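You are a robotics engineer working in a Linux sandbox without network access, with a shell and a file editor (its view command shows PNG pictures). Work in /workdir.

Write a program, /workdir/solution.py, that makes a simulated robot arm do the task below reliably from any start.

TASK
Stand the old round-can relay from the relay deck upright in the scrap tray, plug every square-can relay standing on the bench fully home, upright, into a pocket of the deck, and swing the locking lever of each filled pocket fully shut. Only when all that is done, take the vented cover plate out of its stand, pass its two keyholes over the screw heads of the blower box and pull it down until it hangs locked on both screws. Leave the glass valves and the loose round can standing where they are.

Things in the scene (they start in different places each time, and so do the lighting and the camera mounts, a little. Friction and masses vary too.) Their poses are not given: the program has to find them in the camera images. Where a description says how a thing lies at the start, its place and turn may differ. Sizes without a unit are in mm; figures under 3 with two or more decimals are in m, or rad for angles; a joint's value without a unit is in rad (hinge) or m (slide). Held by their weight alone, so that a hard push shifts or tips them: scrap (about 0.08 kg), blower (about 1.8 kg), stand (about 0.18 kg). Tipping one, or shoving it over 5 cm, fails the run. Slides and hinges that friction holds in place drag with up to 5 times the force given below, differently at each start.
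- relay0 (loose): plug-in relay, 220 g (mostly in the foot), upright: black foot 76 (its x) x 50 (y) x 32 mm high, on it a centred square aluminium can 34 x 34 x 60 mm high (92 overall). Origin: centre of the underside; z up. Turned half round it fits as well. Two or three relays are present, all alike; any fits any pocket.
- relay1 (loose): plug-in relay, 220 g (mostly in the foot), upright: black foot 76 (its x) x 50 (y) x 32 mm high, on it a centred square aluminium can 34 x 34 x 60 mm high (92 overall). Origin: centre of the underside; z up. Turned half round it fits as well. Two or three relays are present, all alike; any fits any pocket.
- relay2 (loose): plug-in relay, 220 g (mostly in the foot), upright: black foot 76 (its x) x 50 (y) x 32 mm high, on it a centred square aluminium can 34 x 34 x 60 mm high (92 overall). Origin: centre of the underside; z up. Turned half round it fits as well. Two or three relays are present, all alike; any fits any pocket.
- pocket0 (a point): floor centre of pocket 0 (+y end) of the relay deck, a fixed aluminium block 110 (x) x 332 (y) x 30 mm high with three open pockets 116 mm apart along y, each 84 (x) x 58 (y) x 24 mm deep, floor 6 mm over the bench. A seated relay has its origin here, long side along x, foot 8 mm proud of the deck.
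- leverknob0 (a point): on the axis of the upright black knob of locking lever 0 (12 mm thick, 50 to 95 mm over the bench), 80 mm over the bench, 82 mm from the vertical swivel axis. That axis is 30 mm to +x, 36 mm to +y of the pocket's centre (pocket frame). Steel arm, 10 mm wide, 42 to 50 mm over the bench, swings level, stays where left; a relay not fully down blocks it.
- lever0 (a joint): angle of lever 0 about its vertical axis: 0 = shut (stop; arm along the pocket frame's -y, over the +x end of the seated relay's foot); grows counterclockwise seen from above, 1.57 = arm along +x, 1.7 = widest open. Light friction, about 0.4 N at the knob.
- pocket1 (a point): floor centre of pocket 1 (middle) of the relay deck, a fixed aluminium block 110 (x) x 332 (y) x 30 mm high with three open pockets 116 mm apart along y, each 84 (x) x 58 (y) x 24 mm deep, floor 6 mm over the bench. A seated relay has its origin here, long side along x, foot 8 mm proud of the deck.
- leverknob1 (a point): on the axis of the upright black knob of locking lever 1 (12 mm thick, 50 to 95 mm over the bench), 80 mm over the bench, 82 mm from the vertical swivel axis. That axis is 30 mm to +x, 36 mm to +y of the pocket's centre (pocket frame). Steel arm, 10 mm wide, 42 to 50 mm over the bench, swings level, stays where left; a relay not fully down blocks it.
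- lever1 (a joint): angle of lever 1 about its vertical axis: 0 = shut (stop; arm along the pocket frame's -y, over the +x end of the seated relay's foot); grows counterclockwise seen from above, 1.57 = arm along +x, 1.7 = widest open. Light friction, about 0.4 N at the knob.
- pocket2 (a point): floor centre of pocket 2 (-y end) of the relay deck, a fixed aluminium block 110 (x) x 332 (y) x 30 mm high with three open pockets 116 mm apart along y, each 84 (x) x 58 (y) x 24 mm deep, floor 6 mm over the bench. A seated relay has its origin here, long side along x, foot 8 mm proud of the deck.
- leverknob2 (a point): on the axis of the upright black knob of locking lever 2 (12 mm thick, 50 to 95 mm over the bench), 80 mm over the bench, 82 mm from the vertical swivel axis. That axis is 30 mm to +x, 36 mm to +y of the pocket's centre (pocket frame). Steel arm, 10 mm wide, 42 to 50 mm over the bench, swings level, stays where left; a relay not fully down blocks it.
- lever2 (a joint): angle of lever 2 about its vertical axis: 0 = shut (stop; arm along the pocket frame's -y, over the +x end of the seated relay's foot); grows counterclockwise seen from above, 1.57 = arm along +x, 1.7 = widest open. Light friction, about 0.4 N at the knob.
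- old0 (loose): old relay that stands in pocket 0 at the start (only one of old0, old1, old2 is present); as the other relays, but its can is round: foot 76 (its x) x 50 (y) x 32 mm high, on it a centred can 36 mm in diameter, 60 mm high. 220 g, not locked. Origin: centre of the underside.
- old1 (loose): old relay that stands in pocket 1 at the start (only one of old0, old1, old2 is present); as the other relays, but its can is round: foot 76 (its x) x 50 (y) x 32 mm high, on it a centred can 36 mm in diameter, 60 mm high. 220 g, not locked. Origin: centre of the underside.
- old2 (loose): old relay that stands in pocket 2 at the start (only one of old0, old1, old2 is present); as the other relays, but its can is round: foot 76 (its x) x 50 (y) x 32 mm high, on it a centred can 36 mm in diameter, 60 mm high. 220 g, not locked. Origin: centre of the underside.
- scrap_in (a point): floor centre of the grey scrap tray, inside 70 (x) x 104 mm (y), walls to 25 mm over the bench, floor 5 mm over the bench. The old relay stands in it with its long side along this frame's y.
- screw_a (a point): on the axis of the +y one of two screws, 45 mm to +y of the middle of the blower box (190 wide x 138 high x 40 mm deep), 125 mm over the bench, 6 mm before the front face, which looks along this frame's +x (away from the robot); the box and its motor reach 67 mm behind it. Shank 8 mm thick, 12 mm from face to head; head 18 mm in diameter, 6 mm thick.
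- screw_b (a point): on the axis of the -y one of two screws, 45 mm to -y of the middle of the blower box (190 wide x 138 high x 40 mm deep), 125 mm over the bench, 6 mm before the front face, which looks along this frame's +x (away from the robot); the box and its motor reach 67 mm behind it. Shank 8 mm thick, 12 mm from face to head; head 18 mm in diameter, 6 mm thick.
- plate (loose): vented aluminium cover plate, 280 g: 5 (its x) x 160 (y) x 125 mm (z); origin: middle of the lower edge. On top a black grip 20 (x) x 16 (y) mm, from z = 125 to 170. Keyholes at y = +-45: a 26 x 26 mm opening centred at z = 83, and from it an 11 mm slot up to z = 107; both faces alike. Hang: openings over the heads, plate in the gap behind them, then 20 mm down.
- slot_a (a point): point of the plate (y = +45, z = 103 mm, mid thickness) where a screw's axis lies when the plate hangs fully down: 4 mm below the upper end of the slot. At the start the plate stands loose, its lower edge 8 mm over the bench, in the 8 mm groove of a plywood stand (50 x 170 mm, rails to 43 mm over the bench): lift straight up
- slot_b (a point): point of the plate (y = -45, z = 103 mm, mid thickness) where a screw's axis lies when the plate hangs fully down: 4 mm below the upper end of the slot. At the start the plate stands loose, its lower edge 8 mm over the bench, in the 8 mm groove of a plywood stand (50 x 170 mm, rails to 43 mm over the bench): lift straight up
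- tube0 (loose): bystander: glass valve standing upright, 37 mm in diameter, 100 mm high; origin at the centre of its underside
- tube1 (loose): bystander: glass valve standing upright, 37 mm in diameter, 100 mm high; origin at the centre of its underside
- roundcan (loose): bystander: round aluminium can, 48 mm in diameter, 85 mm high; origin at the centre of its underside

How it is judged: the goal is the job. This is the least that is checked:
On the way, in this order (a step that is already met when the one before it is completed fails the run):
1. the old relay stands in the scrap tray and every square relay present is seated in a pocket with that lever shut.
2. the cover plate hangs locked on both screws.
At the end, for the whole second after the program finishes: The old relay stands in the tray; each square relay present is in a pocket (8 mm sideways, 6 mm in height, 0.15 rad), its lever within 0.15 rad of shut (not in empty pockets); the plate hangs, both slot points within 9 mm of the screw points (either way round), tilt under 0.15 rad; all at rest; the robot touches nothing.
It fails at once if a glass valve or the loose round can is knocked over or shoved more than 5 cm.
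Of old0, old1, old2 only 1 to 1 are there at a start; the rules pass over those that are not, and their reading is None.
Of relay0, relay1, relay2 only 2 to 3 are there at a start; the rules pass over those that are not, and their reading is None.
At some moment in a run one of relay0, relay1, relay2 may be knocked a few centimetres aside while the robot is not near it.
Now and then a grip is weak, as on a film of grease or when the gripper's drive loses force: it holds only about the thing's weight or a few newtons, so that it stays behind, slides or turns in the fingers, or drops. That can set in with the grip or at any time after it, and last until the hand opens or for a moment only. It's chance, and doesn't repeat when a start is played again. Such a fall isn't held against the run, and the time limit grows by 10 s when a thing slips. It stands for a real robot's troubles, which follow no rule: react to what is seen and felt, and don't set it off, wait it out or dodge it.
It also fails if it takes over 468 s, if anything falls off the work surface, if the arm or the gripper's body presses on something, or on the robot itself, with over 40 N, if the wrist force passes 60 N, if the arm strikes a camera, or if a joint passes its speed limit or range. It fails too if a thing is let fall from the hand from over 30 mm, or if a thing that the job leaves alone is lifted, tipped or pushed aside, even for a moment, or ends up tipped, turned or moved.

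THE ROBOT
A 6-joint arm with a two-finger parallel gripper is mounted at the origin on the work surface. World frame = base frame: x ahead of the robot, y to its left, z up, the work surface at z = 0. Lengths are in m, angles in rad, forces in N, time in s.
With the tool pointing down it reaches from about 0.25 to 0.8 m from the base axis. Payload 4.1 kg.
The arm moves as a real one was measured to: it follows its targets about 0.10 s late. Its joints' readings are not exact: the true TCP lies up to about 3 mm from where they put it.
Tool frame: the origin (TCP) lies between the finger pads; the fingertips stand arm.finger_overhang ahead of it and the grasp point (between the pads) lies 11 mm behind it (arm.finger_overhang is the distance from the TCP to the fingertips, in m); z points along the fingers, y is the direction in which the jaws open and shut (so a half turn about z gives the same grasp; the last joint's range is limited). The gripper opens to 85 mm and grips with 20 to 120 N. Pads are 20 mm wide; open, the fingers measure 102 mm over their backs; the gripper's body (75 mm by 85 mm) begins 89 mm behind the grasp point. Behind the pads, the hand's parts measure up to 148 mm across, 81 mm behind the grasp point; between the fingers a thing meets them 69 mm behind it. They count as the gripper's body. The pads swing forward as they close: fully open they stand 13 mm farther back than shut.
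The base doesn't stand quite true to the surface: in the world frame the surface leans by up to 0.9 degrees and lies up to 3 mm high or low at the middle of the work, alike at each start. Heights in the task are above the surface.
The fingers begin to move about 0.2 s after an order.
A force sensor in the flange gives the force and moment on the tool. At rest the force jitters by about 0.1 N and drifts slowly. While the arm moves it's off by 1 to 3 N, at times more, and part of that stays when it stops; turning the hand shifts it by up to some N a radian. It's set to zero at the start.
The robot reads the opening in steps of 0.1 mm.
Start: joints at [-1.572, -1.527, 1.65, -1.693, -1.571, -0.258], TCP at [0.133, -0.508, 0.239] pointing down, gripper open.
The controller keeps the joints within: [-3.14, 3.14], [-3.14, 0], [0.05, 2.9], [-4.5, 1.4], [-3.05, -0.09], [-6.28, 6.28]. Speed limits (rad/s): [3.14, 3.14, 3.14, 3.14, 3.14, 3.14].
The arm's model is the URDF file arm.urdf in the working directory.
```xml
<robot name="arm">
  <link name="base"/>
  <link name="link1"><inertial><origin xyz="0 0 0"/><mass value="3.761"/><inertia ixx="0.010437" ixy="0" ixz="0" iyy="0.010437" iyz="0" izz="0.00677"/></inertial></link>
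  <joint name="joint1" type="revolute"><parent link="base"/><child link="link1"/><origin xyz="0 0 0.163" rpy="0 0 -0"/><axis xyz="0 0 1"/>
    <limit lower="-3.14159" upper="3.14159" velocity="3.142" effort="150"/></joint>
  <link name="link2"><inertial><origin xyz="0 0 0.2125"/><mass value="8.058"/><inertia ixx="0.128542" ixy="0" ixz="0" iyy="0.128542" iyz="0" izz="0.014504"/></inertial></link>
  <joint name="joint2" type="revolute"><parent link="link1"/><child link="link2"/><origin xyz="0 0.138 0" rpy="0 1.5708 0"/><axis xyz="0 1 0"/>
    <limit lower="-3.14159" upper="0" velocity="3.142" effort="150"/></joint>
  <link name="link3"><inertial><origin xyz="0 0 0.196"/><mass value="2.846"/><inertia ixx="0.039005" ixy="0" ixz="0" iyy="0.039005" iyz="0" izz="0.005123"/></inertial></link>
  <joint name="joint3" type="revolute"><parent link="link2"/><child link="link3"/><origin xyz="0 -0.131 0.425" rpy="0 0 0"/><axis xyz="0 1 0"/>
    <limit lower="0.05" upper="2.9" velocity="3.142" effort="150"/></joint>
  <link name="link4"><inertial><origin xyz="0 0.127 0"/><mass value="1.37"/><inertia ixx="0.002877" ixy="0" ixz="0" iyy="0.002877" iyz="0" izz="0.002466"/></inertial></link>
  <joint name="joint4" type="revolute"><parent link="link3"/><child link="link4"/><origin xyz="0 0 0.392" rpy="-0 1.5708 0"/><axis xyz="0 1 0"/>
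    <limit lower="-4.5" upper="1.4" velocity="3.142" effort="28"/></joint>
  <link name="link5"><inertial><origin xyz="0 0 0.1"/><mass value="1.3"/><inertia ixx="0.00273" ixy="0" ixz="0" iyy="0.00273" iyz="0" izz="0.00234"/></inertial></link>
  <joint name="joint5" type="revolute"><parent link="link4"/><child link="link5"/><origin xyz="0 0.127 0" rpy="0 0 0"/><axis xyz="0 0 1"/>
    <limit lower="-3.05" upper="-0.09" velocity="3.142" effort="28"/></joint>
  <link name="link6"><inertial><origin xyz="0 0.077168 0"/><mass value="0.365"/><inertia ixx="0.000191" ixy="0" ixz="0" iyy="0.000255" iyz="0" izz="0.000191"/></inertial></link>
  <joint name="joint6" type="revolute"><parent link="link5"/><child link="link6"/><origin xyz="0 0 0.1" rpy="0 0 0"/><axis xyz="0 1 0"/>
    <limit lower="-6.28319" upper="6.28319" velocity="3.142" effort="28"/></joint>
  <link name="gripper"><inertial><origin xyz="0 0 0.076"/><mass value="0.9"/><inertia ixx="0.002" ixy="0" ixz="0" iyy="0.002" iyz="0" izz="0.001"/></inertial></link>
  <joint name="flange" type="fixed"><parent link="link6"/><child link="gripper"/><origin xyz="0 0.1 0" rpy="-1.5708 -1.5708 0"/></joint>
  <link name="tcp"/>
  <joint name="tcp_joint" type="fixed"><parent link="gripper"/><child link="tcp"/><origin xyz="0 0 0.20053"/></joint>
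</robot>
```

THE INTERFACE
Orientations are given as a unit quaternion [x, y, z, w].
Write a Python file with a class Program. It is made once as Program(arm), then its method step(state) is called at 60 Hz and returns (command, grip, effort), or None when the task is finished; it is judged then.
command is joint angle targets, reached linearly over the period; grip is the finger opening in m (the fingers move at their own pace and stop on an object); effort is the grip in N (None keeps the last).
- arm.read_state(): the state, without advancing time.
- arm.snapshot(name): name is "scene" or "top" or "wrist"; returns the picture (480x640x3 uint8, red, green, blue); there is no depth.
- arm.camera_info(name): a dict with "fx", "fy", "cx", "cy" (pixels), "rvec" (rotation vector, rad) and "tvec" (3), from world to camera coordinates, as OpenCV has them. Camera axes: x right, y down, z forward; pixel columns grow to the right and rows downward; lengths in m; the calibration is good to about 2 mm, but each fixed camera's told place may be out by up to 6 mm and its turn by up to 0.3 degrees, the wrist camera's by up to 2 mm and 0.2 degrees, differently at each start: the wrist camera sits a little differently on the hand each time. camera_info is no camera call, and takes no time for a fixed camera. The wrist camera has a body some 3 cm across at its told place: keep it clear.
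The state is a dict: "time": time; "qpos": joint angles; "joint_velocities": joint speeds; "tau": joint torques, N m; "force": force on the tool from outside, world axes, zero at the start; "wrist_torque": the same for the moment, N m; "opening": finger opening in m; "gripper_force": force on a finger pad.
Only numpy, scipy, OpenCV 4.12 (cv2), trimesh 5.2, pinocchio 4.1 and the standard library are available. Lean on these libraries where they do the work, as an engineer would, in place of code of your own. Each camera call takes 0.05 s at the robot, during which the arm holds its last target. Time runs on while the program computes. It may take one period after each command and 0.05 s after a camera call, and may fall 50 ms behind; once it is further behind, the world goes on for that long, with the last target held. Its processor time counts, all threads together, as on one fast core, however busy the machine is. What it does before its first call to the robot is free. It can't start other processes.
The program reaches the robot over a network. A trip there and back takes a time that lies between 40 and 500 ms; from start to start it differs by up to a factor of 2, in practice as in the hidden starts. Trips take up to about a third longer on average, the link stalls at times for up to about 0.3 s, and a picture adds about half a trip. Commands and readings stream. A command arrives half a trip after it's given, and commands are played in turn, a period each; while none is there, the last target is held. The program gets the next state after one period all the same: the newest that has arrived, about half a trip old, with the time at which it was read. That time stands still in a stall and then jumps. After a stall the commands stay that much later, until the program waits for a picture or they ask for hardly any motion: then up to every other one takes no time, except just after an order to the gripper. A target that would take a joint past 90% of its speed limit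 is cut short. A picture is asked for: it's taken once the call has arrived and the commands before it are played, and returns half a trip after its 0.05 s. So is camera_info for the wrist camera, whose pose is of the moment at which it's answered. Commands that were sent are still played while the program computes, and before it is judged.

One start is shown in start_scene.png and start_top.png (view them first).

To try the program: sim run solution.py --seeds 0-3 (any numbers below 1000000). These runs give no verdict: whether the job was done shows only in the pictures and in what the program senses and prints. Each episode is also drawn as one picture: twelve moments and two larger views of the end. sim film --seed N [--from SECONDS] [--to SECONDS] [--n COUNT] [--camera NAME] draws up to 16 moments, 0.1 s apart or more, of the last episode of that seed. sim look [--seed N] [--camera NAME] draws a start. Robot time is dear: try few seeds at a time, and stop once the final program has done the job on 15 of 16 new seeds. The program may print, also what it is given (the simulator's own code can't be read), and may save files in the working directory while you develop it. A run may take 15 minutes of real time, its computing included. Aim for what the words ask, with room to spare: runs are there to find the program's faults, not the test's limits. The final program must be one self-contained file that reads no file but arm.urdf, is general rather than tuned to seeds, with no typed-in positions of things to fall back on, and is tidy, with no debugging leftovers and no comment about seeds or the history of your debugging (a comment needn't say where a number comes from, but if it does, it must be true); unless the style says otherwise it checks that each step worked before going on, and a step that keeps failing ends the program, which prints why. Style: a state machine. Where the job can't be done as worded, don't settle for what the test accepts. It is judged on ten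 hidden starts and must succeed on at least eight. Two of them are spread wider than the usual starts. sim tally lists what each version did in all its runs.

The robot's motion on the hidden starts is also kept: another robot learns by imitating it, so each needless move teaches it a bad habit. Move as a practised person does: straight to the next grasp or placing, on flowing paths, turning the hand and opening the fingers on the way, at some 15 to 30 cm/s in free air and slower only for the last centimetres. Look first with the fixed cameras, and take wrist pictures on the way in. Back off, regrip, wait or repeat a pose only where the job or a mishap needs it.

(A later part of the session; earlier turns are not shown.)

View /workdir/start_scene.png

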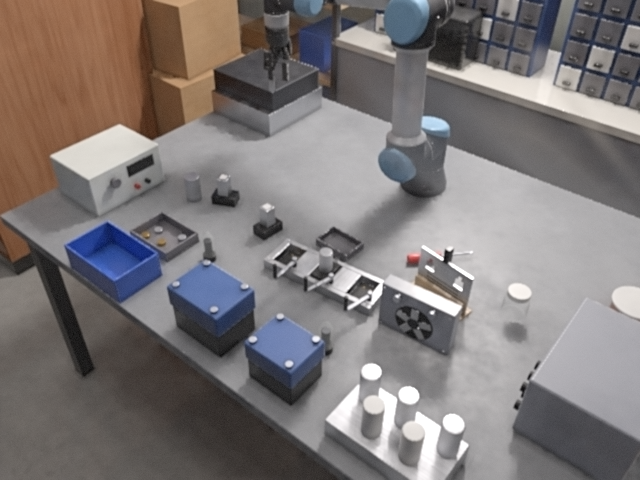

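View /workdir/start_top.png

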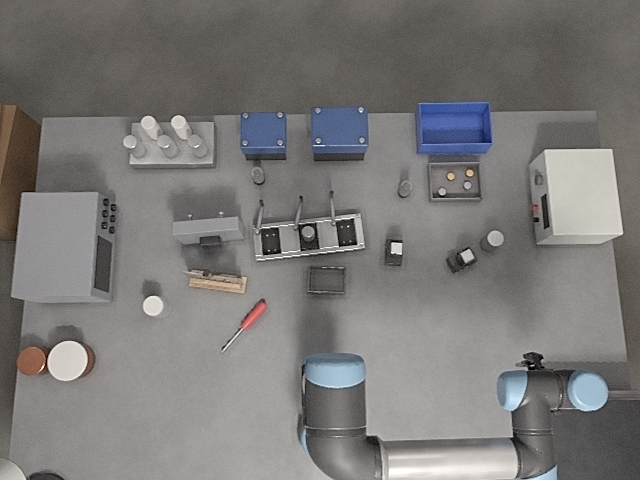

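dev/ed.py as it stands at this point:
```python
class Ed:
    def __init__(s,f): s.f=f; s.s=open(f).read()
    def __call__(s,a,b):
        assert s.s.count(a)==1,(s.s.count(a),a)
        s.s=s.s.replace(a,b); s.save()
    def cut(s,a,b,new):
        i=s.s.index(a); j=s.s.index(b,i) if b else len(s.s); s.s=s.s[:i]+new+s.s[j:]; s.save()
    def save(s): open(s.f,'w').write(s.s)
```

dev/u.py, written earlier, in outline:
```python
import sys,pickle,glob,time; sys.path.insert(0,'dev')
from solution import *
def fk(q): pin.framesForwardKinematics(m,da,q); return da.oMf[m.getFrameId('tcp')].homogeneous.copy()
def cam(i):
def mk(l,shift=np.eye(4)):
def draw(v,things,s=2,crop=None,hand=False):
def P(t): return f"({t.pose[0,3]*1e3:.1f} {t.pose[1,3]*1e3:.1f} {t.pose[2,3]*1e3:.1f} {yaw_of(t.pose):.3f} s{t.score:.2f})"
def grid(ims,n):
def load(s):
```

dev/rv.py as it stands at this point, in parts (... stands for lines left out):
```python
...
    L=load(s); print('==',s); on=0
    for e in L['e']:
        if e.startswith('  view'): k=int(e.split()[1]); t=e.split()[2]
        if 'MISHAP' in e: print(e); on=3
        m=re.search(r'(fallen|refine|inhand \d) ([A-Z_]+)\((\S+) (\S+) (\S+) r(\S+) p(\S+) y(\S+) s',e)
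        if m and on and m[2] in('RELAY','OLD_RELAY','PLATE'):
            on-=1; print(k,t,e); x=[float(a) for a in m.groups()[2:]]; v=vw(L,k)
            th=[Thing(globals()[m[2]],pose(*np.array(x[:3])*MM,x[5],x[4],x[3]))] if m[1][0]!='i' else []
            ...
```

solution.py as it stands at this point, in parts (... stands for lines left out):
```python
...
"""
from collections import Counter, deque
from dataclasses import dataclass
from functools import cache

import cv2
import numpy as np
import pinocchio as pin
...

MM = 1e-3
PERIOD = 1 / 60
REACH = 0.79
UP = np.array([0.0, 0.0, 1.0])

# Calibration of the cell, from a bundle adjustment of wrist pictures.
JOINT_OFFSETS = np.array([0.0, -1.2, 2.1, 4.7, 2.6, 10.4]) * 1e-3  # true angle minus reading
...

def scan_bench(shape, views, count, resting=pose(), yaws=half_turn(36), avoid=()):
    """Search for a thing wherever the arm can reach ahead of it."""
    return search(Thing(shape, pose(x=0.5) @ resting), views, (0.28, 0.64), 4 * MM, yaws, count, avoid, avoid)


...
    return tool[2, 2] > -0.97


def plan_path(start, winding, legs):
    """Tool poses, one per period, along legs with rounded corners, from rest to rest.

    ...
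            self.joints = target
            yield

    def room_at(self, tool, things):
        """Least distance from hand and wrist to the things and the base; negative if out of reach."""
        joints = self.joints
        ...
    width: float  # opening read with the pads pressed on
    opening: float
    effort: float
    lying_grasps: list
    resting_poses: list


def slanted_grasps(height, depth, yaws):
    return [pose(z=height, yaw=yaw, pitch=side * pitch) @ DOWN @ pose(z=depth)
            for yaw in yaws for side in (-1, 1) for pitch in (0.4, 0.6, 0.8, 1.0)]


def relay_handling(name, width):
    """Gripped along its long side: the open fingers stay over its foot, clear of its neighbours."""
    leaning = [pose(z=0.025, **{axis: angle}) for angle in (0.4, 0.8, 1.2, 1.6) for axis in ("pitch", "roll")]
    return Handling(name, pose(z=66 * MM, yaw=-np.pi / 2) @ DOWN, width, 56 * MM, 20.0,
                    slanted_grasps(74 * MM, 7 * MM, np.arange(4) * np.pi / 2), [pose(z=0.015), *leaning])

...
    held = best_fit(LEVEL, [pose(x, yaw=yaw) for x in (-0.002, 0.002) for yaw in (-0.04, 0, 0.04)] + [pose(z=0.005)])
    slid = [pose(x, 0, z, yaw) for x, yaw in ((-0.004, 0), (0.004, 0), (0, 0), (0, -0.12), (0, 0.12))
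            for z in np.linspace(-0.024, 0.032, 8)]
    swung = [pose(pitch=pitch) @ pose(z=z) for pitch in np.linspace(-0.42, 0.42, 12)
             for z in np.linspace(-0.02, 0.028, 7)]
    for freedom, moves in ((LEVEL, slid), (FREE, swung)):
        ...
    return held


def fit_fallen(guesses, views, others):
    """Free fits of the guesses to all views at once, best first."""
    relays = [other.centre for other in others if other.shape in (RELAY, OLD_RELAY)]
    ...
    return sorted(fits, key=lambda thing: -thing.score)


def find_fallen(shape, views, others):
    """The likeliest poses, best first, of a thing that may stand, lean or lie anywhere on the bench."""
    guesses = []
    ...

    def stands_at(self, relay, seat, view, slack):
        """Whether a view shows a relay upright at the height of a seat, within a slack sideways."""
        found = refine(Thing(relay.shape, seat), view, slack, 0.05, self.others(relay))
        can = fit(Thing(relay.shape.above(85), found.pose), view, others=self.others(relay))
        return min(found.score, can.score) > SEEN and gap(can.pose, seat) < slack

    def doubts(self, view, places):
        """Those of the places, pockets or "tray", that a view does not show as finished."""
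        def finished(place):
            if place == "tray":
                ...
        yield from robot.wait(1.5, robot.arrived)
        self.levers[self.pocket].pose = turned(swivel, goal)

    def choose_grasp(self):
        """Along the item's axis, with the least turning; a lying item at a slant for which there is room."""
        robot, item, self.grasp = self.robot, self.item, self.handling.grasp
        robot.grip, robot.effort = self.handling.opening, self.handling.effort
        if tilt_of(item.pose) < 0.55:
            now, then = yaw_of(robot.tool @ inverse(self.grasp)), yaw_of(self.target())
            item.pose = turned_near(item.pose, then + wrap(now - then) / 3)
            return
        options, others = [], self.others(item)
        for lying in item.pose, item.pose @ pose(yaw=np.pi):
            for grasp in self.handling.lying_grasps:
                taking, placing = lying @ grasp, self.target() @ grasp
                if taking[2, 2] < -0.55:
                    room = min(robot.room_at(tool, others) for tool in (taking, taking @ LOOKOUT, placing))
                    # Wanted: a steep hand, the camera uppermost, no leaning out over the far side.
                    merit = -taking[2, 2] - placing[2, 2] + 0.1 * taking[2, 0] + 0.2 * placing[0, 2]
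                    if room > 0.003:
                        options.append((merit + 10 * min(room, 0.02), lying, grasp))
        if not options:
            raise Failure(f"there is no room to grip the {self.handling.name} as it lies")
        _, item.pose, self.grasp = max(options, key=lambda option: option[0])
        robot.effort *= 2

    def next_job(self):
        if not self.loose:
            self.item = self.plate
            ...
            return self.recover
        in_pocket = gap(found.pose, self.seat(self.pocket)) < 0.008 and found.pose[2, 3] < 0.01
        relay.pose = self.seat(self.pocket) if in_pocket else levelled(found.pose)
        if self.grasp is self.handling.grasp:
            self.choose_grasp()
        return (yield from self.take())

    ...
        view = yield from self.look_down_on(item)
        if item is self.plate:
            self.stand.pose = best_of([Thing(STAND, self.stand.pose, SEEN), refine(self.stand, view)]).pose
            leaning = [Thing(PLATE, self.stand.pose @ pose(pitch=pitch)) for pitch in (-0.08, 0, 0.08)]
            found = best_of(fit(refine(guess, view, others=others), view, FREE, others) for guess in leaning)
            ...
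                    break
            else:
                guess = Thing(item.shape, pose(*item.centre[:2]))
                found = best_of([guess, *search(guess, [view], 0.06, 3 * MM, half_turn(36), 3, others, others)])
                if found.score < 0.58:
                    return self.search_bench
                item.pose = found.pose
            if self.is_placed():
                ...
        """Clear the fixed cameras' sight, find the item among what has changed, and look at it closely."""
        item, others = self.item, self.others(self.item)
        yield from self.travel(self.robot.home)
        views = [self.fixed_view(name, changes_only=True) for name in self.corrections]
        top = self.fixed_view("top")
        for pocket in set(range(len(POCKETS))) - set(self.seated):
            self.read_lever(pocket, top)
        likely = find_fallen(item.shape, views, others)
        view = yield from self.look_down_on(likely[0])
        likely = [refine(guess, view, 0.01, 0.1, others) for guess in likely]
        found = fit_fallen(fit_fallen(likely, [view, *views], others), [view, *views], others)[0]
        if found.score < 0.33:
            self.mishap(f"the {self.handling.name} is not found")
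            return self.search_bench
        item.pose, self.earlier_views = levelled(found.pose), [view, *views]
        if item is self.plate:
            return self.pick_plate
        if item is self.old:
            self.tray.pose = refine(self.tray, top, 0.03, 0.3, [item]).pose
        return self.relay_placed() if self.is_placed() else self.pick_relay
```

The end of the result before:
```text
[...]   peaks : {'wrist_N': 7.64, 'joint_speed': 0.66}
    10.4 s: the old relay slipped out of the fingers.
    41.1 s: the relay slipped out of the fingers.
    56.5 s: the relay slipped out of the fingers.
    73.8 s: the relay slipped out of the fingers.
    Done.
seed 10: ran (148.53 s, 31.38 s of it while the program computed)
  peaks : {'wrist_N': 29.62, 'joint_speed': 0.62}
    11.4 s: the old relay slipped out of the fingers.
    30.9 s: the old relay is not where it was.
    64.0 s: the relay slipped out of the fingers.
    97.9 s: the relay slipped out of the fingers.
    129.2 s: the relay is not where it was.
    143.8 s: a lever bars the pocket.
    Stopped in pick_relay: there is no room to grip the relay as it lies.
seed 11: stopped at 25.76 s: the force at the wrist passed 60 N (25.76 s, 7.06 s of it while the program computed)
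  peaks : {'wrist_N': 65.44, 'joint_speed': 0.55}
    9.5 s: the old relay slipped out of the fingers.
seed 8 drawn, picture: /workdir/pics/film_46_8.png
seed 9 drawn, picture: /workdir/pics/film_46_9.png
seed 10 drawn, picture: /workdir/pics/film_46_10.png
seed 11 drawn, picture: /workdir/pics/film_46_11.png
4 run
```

```bash
cd /workdir; sed -i "s/if 'MISHAP' in e: print(e); on=3/if 'MISHAP' in e or e[0]!=' ': print(e); on=99 if 'MISHAP' in e else on/; s/if m and on and m\[2\]/if m and on and m[1]!='refine' and L['v'][k][3] is not None and m[2]/" dev/rv.py; python3 dev/rv.py 8 11 9 10; for s in 8 9 10 11; do cp data/r$s.pkl data/rC$s.pkl; done; sim film --seed 8 --from 29 --to 35.5 --n 8; sim film --seed 11 --from 23.5 --to 25.7 --n 8 --camera wrist
```

View /workdir/looks/z.png

```text
== 8
0.38 survey
3.57 pick_relay
9.52 place_relay
  MISHAP the old relay slipped out of the fingers
11.54 recover
13.14 search_bench
8 t=27.09    fallen OLD_RELAY(448.5 4.3 0.0 r0.002 p0.010 y-1.781 s0.58)
26.27 pick_relay
32.23 place_relay
10 t=34.43    inhand 0 OLD_RELAY(2.0 1.8 -7.2 r0.000 p-0.000 y0.021 s0.54)
== 11
0.17 survey
2.88 pick_relay
7.87 place_relay
  MISHAP the old relay slipped out of the fingers
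9.53 recover
10.28 search_bench
7 t=22.08    fallen OLD_RELAY(495.8 -35.7 20.1 r0.147 p0.483 y-2.934 s0.70)
21.54 pick_relay
== 9
0.17 survey
3.06 pick_relay
8.57 place_relay
  MISHAP the old relay slipped out of the fingers
10.39 recover
11.17 search_bench
7 t=23.98    fallen OLD_RELAY(452.8 100.0 18.4 r0.494 p-0.026 y-1.612 s0.60)
23.34 pick_relay
29.34 place_relay
9 t=31.78    inhand 1 OLD_RELAY(0.3 5.3 -3.4 r0.060 p-0.002 y-0.028 s0.73)
34.36 pick_relay
39.17 place_relay
  MISHAP the relay slipped out of the fingers
41.06 recover
44.65 place_relay
12 t=46.87    inhand 0 RELAY(-0.0 0.9 -1.8 r-0.000 p0.000 y0.001 s0.53)
48.72 shut_lever
51.79 pick_relay
55.58 place_relay
  MISHAP the relay slipped out of the fingers
56.52 recover
59.87 place_relay
15 t=62.62    inhand 0 RELAY(-0.1 0.5 -1.2 r-0.000 p-0.000 y0.000 s0.62)
64.58 shut_lever
67.91 pick_relay
71.99 place_relay
  MISHAP the relay slipped out of the fingers
73.77 recover
74.58 search_bench
21 t=86.00    fallen RELAY(509.9 -293.6 -0.8 r0.016 p0.004 y0.257 s0.65)
85.48 pick_relay
90.21 place_relay
23 t=93.28    inhand 0 RELAY(-0.1 0.5 1.3 r-0.000 p-0.000 y-0.001 s0.58)
95.16 shut_lever
98.38 pick_plate
104.29 hang_plate
108.48 finish
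110.49 None
== 10
0.24 survey
3.45 pick_relay
9.62 place_relay
  MISHAP the old relay slipped out of the fingers
11.43 recover
12.13 search_bench
7 t=26.26    fallen OLD_RELAY(633.1 119.8 55.2 r-2.154 p1.127 y0.957 s0.37)
25.48 pick_relay
  MISHAP the old relay is not where it was
30.15 recover
32.68 search_bench
13 t=46.57    fallen OLD_RELAY(508.8 -324.9 6.2 r0.412 p0.048 y1.029 s0.34)
45.66 pick_relay
51.62 place_relay
15 t=54.83    inhand 0 OLD_RELAY(2.3 0.9 -5.0 r0.000 p0.000 y-0.010 s0.51)
57.87 pick_relay
62.08 place_relay
  MISHAP the relay slipped out of the fingers
64.03 recover
64.78 search_bench
21 t=77.61    fallen RELAY(438.9 -129.1 -2.1 r-0.007 p-0.003 y1.078 s0.65)
76.79 pick_relay
82.67 place_relay
23 t=85.38    inhand 0 RELAY(-0.1 0.2 -0.5 r-0.000 p-0.000 y-0.000 s0.62)
87.33 shut_lever
90.77 pick_relay
94.74 place_relay
  MISHAP the relay slipped out of the fingers
97.03 recover
98.64 search_bench
30 t=113.32    fallen RELAY(588.5 -17.8 21.0 r0.701 p-0.013 y3.069 s0.60)
112.51 pick_relay
118.64 place_relay
32 t=121.16    inhand 0 RELAY(1.4 1.4 -2.3 r0.000 p-0.016 y-0.010 s0.59)
123.22 shut_lever
126.41 pick_relay
  MISHAP the relay is not where it was
128.38 recover
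130.06 search_bench
38 t=143.82    fallen RELAY(579.3 111.1 31.1 r1.416 p-0.396 y-3.029 s0.46)
  MISHAP a lever bars the pocket
143.02 open_lever
146.11 None
picture: /workdir/pics/part_0_8.png
picture: /workdir/pics/part_1_11.png
```

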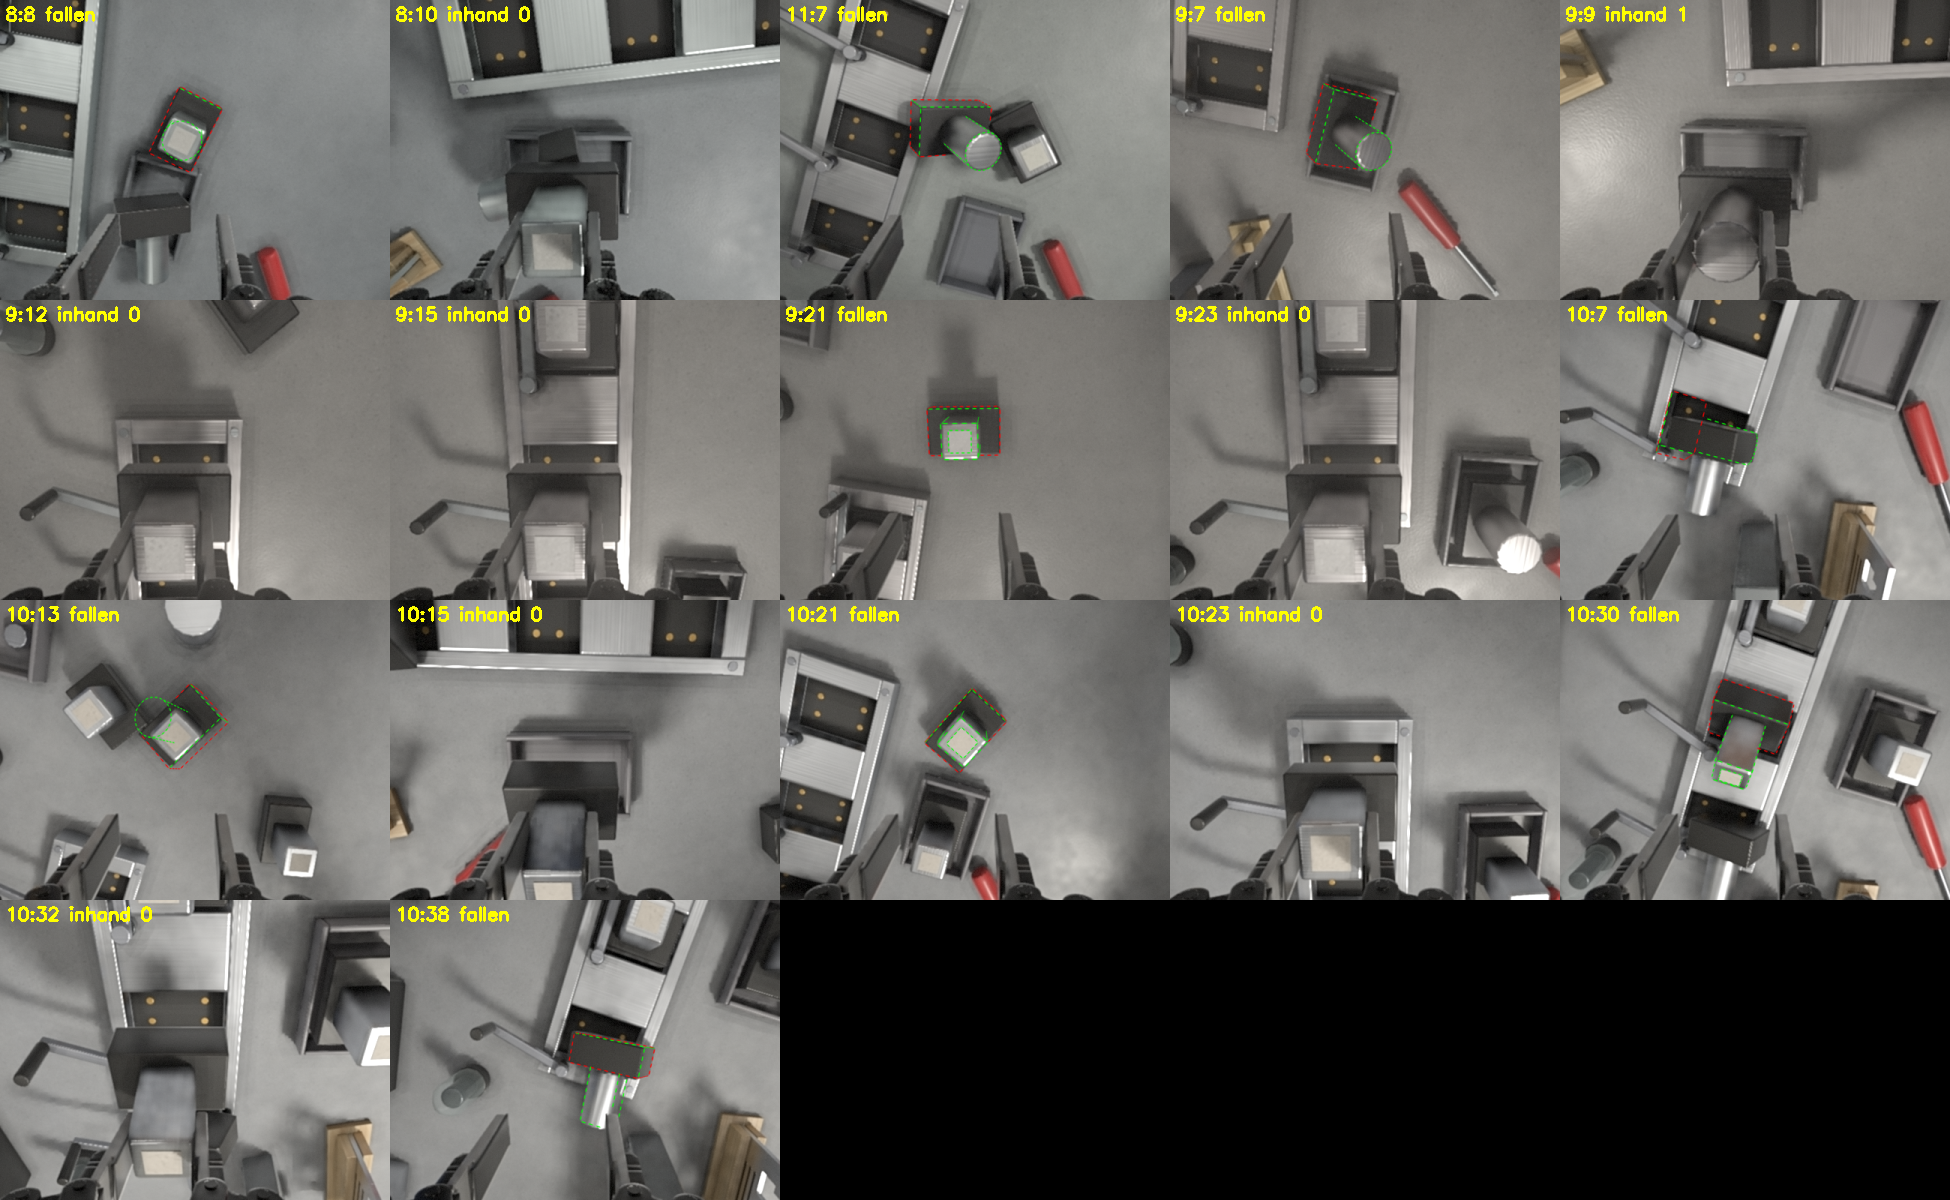

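```bash
cd /workdir; python3 - <<'E'
import sys; sys.path.insert(0,'dev')
from ed import Ed
R=Ed('solution.py')
R.cut("        found = refine(Thing(relay.shape, seat), view, slack","\n    def doubts","""        can = refine(Thing(relay.shape.above(85), seat), view, slack, 0.05, self.others(relay))
        return can.score > 0.5 and gap(can.pose, seat) < slack and view.share_in_sight(can) > 0.6
""")
R.cut("def find_fallen","class Program",'''def find_fallen(shape, views, others, middle, reach, guesses=()):
    """The likeliest poses, best first, of a thing that may stand, lean or lie around a middle."""
    yaws = np.linspace(-np.pi, np.pi, 40, endpoint=False)
    known = [other.centre for other in others if other.shape in HANDLING]
    rough = [thing for resting in HANDLING[shape].resting_poses
             for thing in search(Thing(shape, pose(*middle[:2]) @ resting), views[:1], reach, 4 * MM, yaws, 6)
             if all(np.linalg.norm(thing.centre - centre) > 0.04 for centre in known)]
    rough = fit_fallen(rough, views[:1], others)[:10]
    at_depths = [Thing(shape, pose(*shift * unit(views[0].eye - thing.centre)) @ thing.pose)
                 for thing in rough for shift in (-0.015, 0, 0.015, 0.03)]
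    return fit_fallen(fit_fallen([*at_depths, *guesses], views, others)[:20], views, others)


''')
R("""    leaning = [pose(z=0.025, **{axis: angle}) for angle in (0.4, 0.8, 1.2, 1.6) for axis in ("pitch", "roll")]
""","""    leaning = [pose(z=0.04, pitch=tilt) @ pose(yaw=spin) for tilt in (0.5, 1.0, 1.5) for spin in half_turn(4)]
""")
R("pose(x=0.5) @ resting), views, (0.28, 0.64), 4","pose(*WORK_MIDDLE) @ resting), views, WORK_REACH, 4")
R("REACH = 0.79\n","REACH = 0.79\nWORK_MIDDLE, WORK_REACH = (0.5, 0.0), (0.28, 0.64)  # the area ahead of the arm that is searched\n")
R.cut("        views = [self.fixed_view(name, changes_only=True)","        item.pose, self.earlier_views = levelled",'''        top = self.fixed_view("top")
        for pocket in set(range(len(POCKETS))) - set(self.seated):
            self.read_lever(pocket, top)
        for relay in set(self.loose) - {item}:
            moved = search(relay, [top], 0.07, 3 * MM, half_turn(24), avoid=self.others(relay, item))
            relay.pose = best_of([Thing(RELAY, relay.pose, 0.55), *moved]).pose
        views = [self.fixed_view(name, changes_only=True) for name in self.corrections]
        likely = find_fallen(item.shape, views, others, WORK_MIDDLE, WORK_REACH)
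        while likely:
            view = yield from self.look_down_on(likely[0])
            found = find_fallen(item.shape, [view, *views], others, likely[0].centre, 0.09, likely)[0]
            if found.score > 0.4:
                break
            self.mishap(f"the {self.handling.name} is not found")
            likely = [guess for guess in likely if np.linalg.norm(guess.centre - likely[0].centre) > 0.08]
        else:
            return self.search_bench
''')
# grasp choice with room for the fingers
R.cut("    def room_at(","    def move(",'''    def can_reach(self, tool):
        joints = self.joints
        for waypoint in plan_path(self.tool, joints[0] - joints[5], [Leg(raised(tool, 0.15))])[::5]:
            joints = self.solve(waypoint, joints)
            if joints is None or joints[2] < 0.25:
                return False
        return True

''')
R("def plan_path(",'''def room_at(tool, opening, things):
    """Least distance from fingers, hand, camera and wrist to the things, the bench and the base."""
    fingers = [(x, side * (opening / 2 + 3 * MM), z, 4 * MM)
               for x in (-7 * MM, 7 * MM) for side in (-1, 1) for z in (0, -0.015, -0.03)]
    spheres = np.vstack([fingers, HAND_SPHERES])
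    centres, radii = transform(tool, spheres[:, :3]), spheres[:, 3]
    distances = [centres[:, 2], np.linalg.norm(centres[:, :2], axis=1) - BASE_RADIUS]
    for thing in things:
        local, blocks = transform(inverse(thing.pose), centres)[:, None], thing.shape.blocks
        distances.append(np.linalg.norm(local - np.clip(local, blocks[:, 0], blocks[:, 1]), axis=2).min(1))
    return (distances - radii).min()


def plan_path(''')
R.cut("    def choose_grasp","    def next_job",'''    def choose_grasp(self):
        """The usual grasp, with the least turning; for a fallen item, the steepest for which there is room."""
        robot, item, handling, others = self.robot, self.item, self.handling, self.others(self.item)
        self.grasp, robot.grip, robot.effort = handling.grasp, handling.opening, handling.effort
        now, then = yaw_of(robot.tool @ inverse(self.grasp)), yaw_of(self.target())
        item.pose = turned_near(item.pose, then + wrap(now - then) / 3)
        if tilt_of(item.pose) < 0.12:
            return
        options = []
        for lying, grasp in product((item.pose, item.pose @ pose(yaw=np.pi)), handling.spare_grasps):
            taking, placing = lying @ grasp, self.target() @ grasp
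            tools = taking, taking @ pose(z=-0.03), taking @ LOOKOUT, placing
            room = min(room_at(tool, handling.opening, others) for tool in tools) if taking[2, 2] < -0.5 else 0
            camera_up, leaning_in = taking[2, 0], placing[0, 2]
            merit = -taking[2, 2] - placing[2, 2] + 0.1 * camera_up + 0.2 * leaning_in + 30 * min(room, 0.012)
            if room > 2 * MM:
                options.append((merit, lying, grasp, tools))
        for _, lying, grasp, tools in sorted(options, key=lambda option: -option[0]):
            if all(robot.can_reach(tool) for tool in tools[2:]):
                item.pose, self.grasp, robot.effort = lying, grasp, 2 * handling.effort
                return
        raise Failure(f"there is no room to grip the {handling.name} as it lies")

''')
R("    lying_grasps: list","    spare_grasps: list");R("from functools import cache\n","from functools import cache\nfrom itertools import product\n")
R("for yaw in yaws for side in (-1, 1) for pitch in (0.4, 0.6, 0.8, 1.0)]","for yaw in yaws for pitch in np.linspace(-1.2, 1.2, 13)]");R("pitch=side * pitch","pitch=pitch")
R("""        if self.grasp is self.handling.grasp:
            self.choose_grasp()""","""        if not self.earlier_views:
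            self.choose_grasp()""")
R("search(guess, [view], 0.06, 3 * MM","search(guess, [view], 0.1, 3 * MM")
R("""                if found.score < 0.58:
""","""                if found.score < 0.58 or can_shape(found, view) is not item.shape:
""")
R("def fit_fallen(",'''def can_shape(relay, view):
    """Which kind of relay stands at a pose, told by the top of its can."""
    return max(RELAY, OLD_RELAY, key=lambda shape: view.quality(refine(Thing(shape.above(85), relay.pose), view, 0.005)))


def fit_fallen(''')
E
cat > dev/t9.py <<'E'
from u import *
import types,solution
cv2.setNumThreads(1); ims=[]
def world(L):
    p=Program.__new__(Program); p.corrections={'top':np.eye(4),'scene':np.eye(4)}; p.levers,p.loose,p.seated=[],[],{}
    p.fixed_view=lambda n: vw(L,int(n=='scene')); list(p.survey()); p.align_on_deck(vw(L,2)); return p
if __name__=='__main__':
  for s,k in (('C8',8),('C10',7),('C11',7),('C9',7)):
    L=load(s); p=world(L); top=vw(L,k-1); V=[vw(L,k-3),vw(L,k-2)]
    for relay in p.loose:
        moved=search(relay,[top],.07,3*MM,half_turn(24),avoid=p.others(relay,p.old)); print(P(relay),P(moved[0])); relay.pose=moved[0].pose
    o=p.others(p.old); t=time.process_time(); r=find_fallen(OLD_RELAY,V,o,WORK_MIDDLE,WORK_REACH); v=vw(L,k-4 if s=='C8' else k)
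    r2=find_fallen(OLD_RELAY,[v]+V,o,r[0].centre,.09,r); print(s,*[P(x) for x in r[:3]],'|',P(r2[0]),time.process_time()-t)
    ims+=[draw(V[0],r[:1],2,(160,130,480,370)),draw(V[1],r[:1],2,(160,130,480,370)),draw(v,r2[:1],1)]
  cv2.imwrite('looks/z.png',grid(ims,3))
E
OMP_NUM_THREADS=1 python3 dev/t9.py
```

View /workdir/looks/z.png

```text
(418.6 -296.5 -0.0 0.559 s0.67) (418.7 -296.5 -0.0 0.562 s0.78)
(444.3 -56.5 0.0 1.264 s0.55) (449.1 3.1 -0.0 1.380 s0.70)
C8 (593.3 37.2 31.9 0.085 s0.49) (594.3 37.3 28.6 0.083 s0.49) (590.4 37.7 24.5 0.108 s0.49) | (561.6 35.1 35.3 -0.232 s0.38) 8.255919016
(481.6 -321.6 -0.0 0.870 s0.66) (518.1 -328.7 -0.0 0.959 s0.74)
(594.9 -329.0 -0.0 -0.720 s0.63) (596.2 -329.8 -0.0 -0.701 s0.57)
(373.4 -236.8 -0.0 -1.379 s0.63) (373.6 -236.9 -0.0 -1.384 s0.66)
C10 (596.9 110.3 41.5 3.082 s0.49) (597.8 109.9 41.8 3.095 s0.49) (480.9 -309.9 66.8 0.843 s0.48) | (593.2 110.3 43.8 -0.084 s0.39) 8.946385518999998
(483.1 -417.3 -0.0 0.819 s0.69) (483.1 -417.4 -0.0 0.814 s0.82)
(424.0 -37.5 -0.0 -0.695 s0.56) (409.1 -37.3 -0.0 -0.763 s0.68)
C11 (496.0 -35.3 19.9 -2.917 s0.69) (495.3 -35.1 20.7 -2.928 s0.69) (495.9 -35.3 20.1 -2.922 s0.69) | (496.1 -35.7 20.0 -2.935 s0.70) 8.508771186999997
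(463.0 -393.6 -0.0 0.436 s0.73) (463.0 -393.6 -0.0 0.434 s0.78)
(591.9 -351.1 -0.0 -0.809 s0.68) (591.9 -351.1 -0.0 -0.807 s0.73)
(384.3 -251.9 -0.0 -0.961 s0.65) (384.3 -251.9 -0.0 -0.970 s0.70)
C9 (454.2 99.3 18.7 1.517 s0.72) (454.1 99.5 18.9 1.519 s0.72) (454.2 101.0 20.7 1.522 s0.70) | (452.7 100.0 18.4 1.530 s0.60) 9.185313647000001
```

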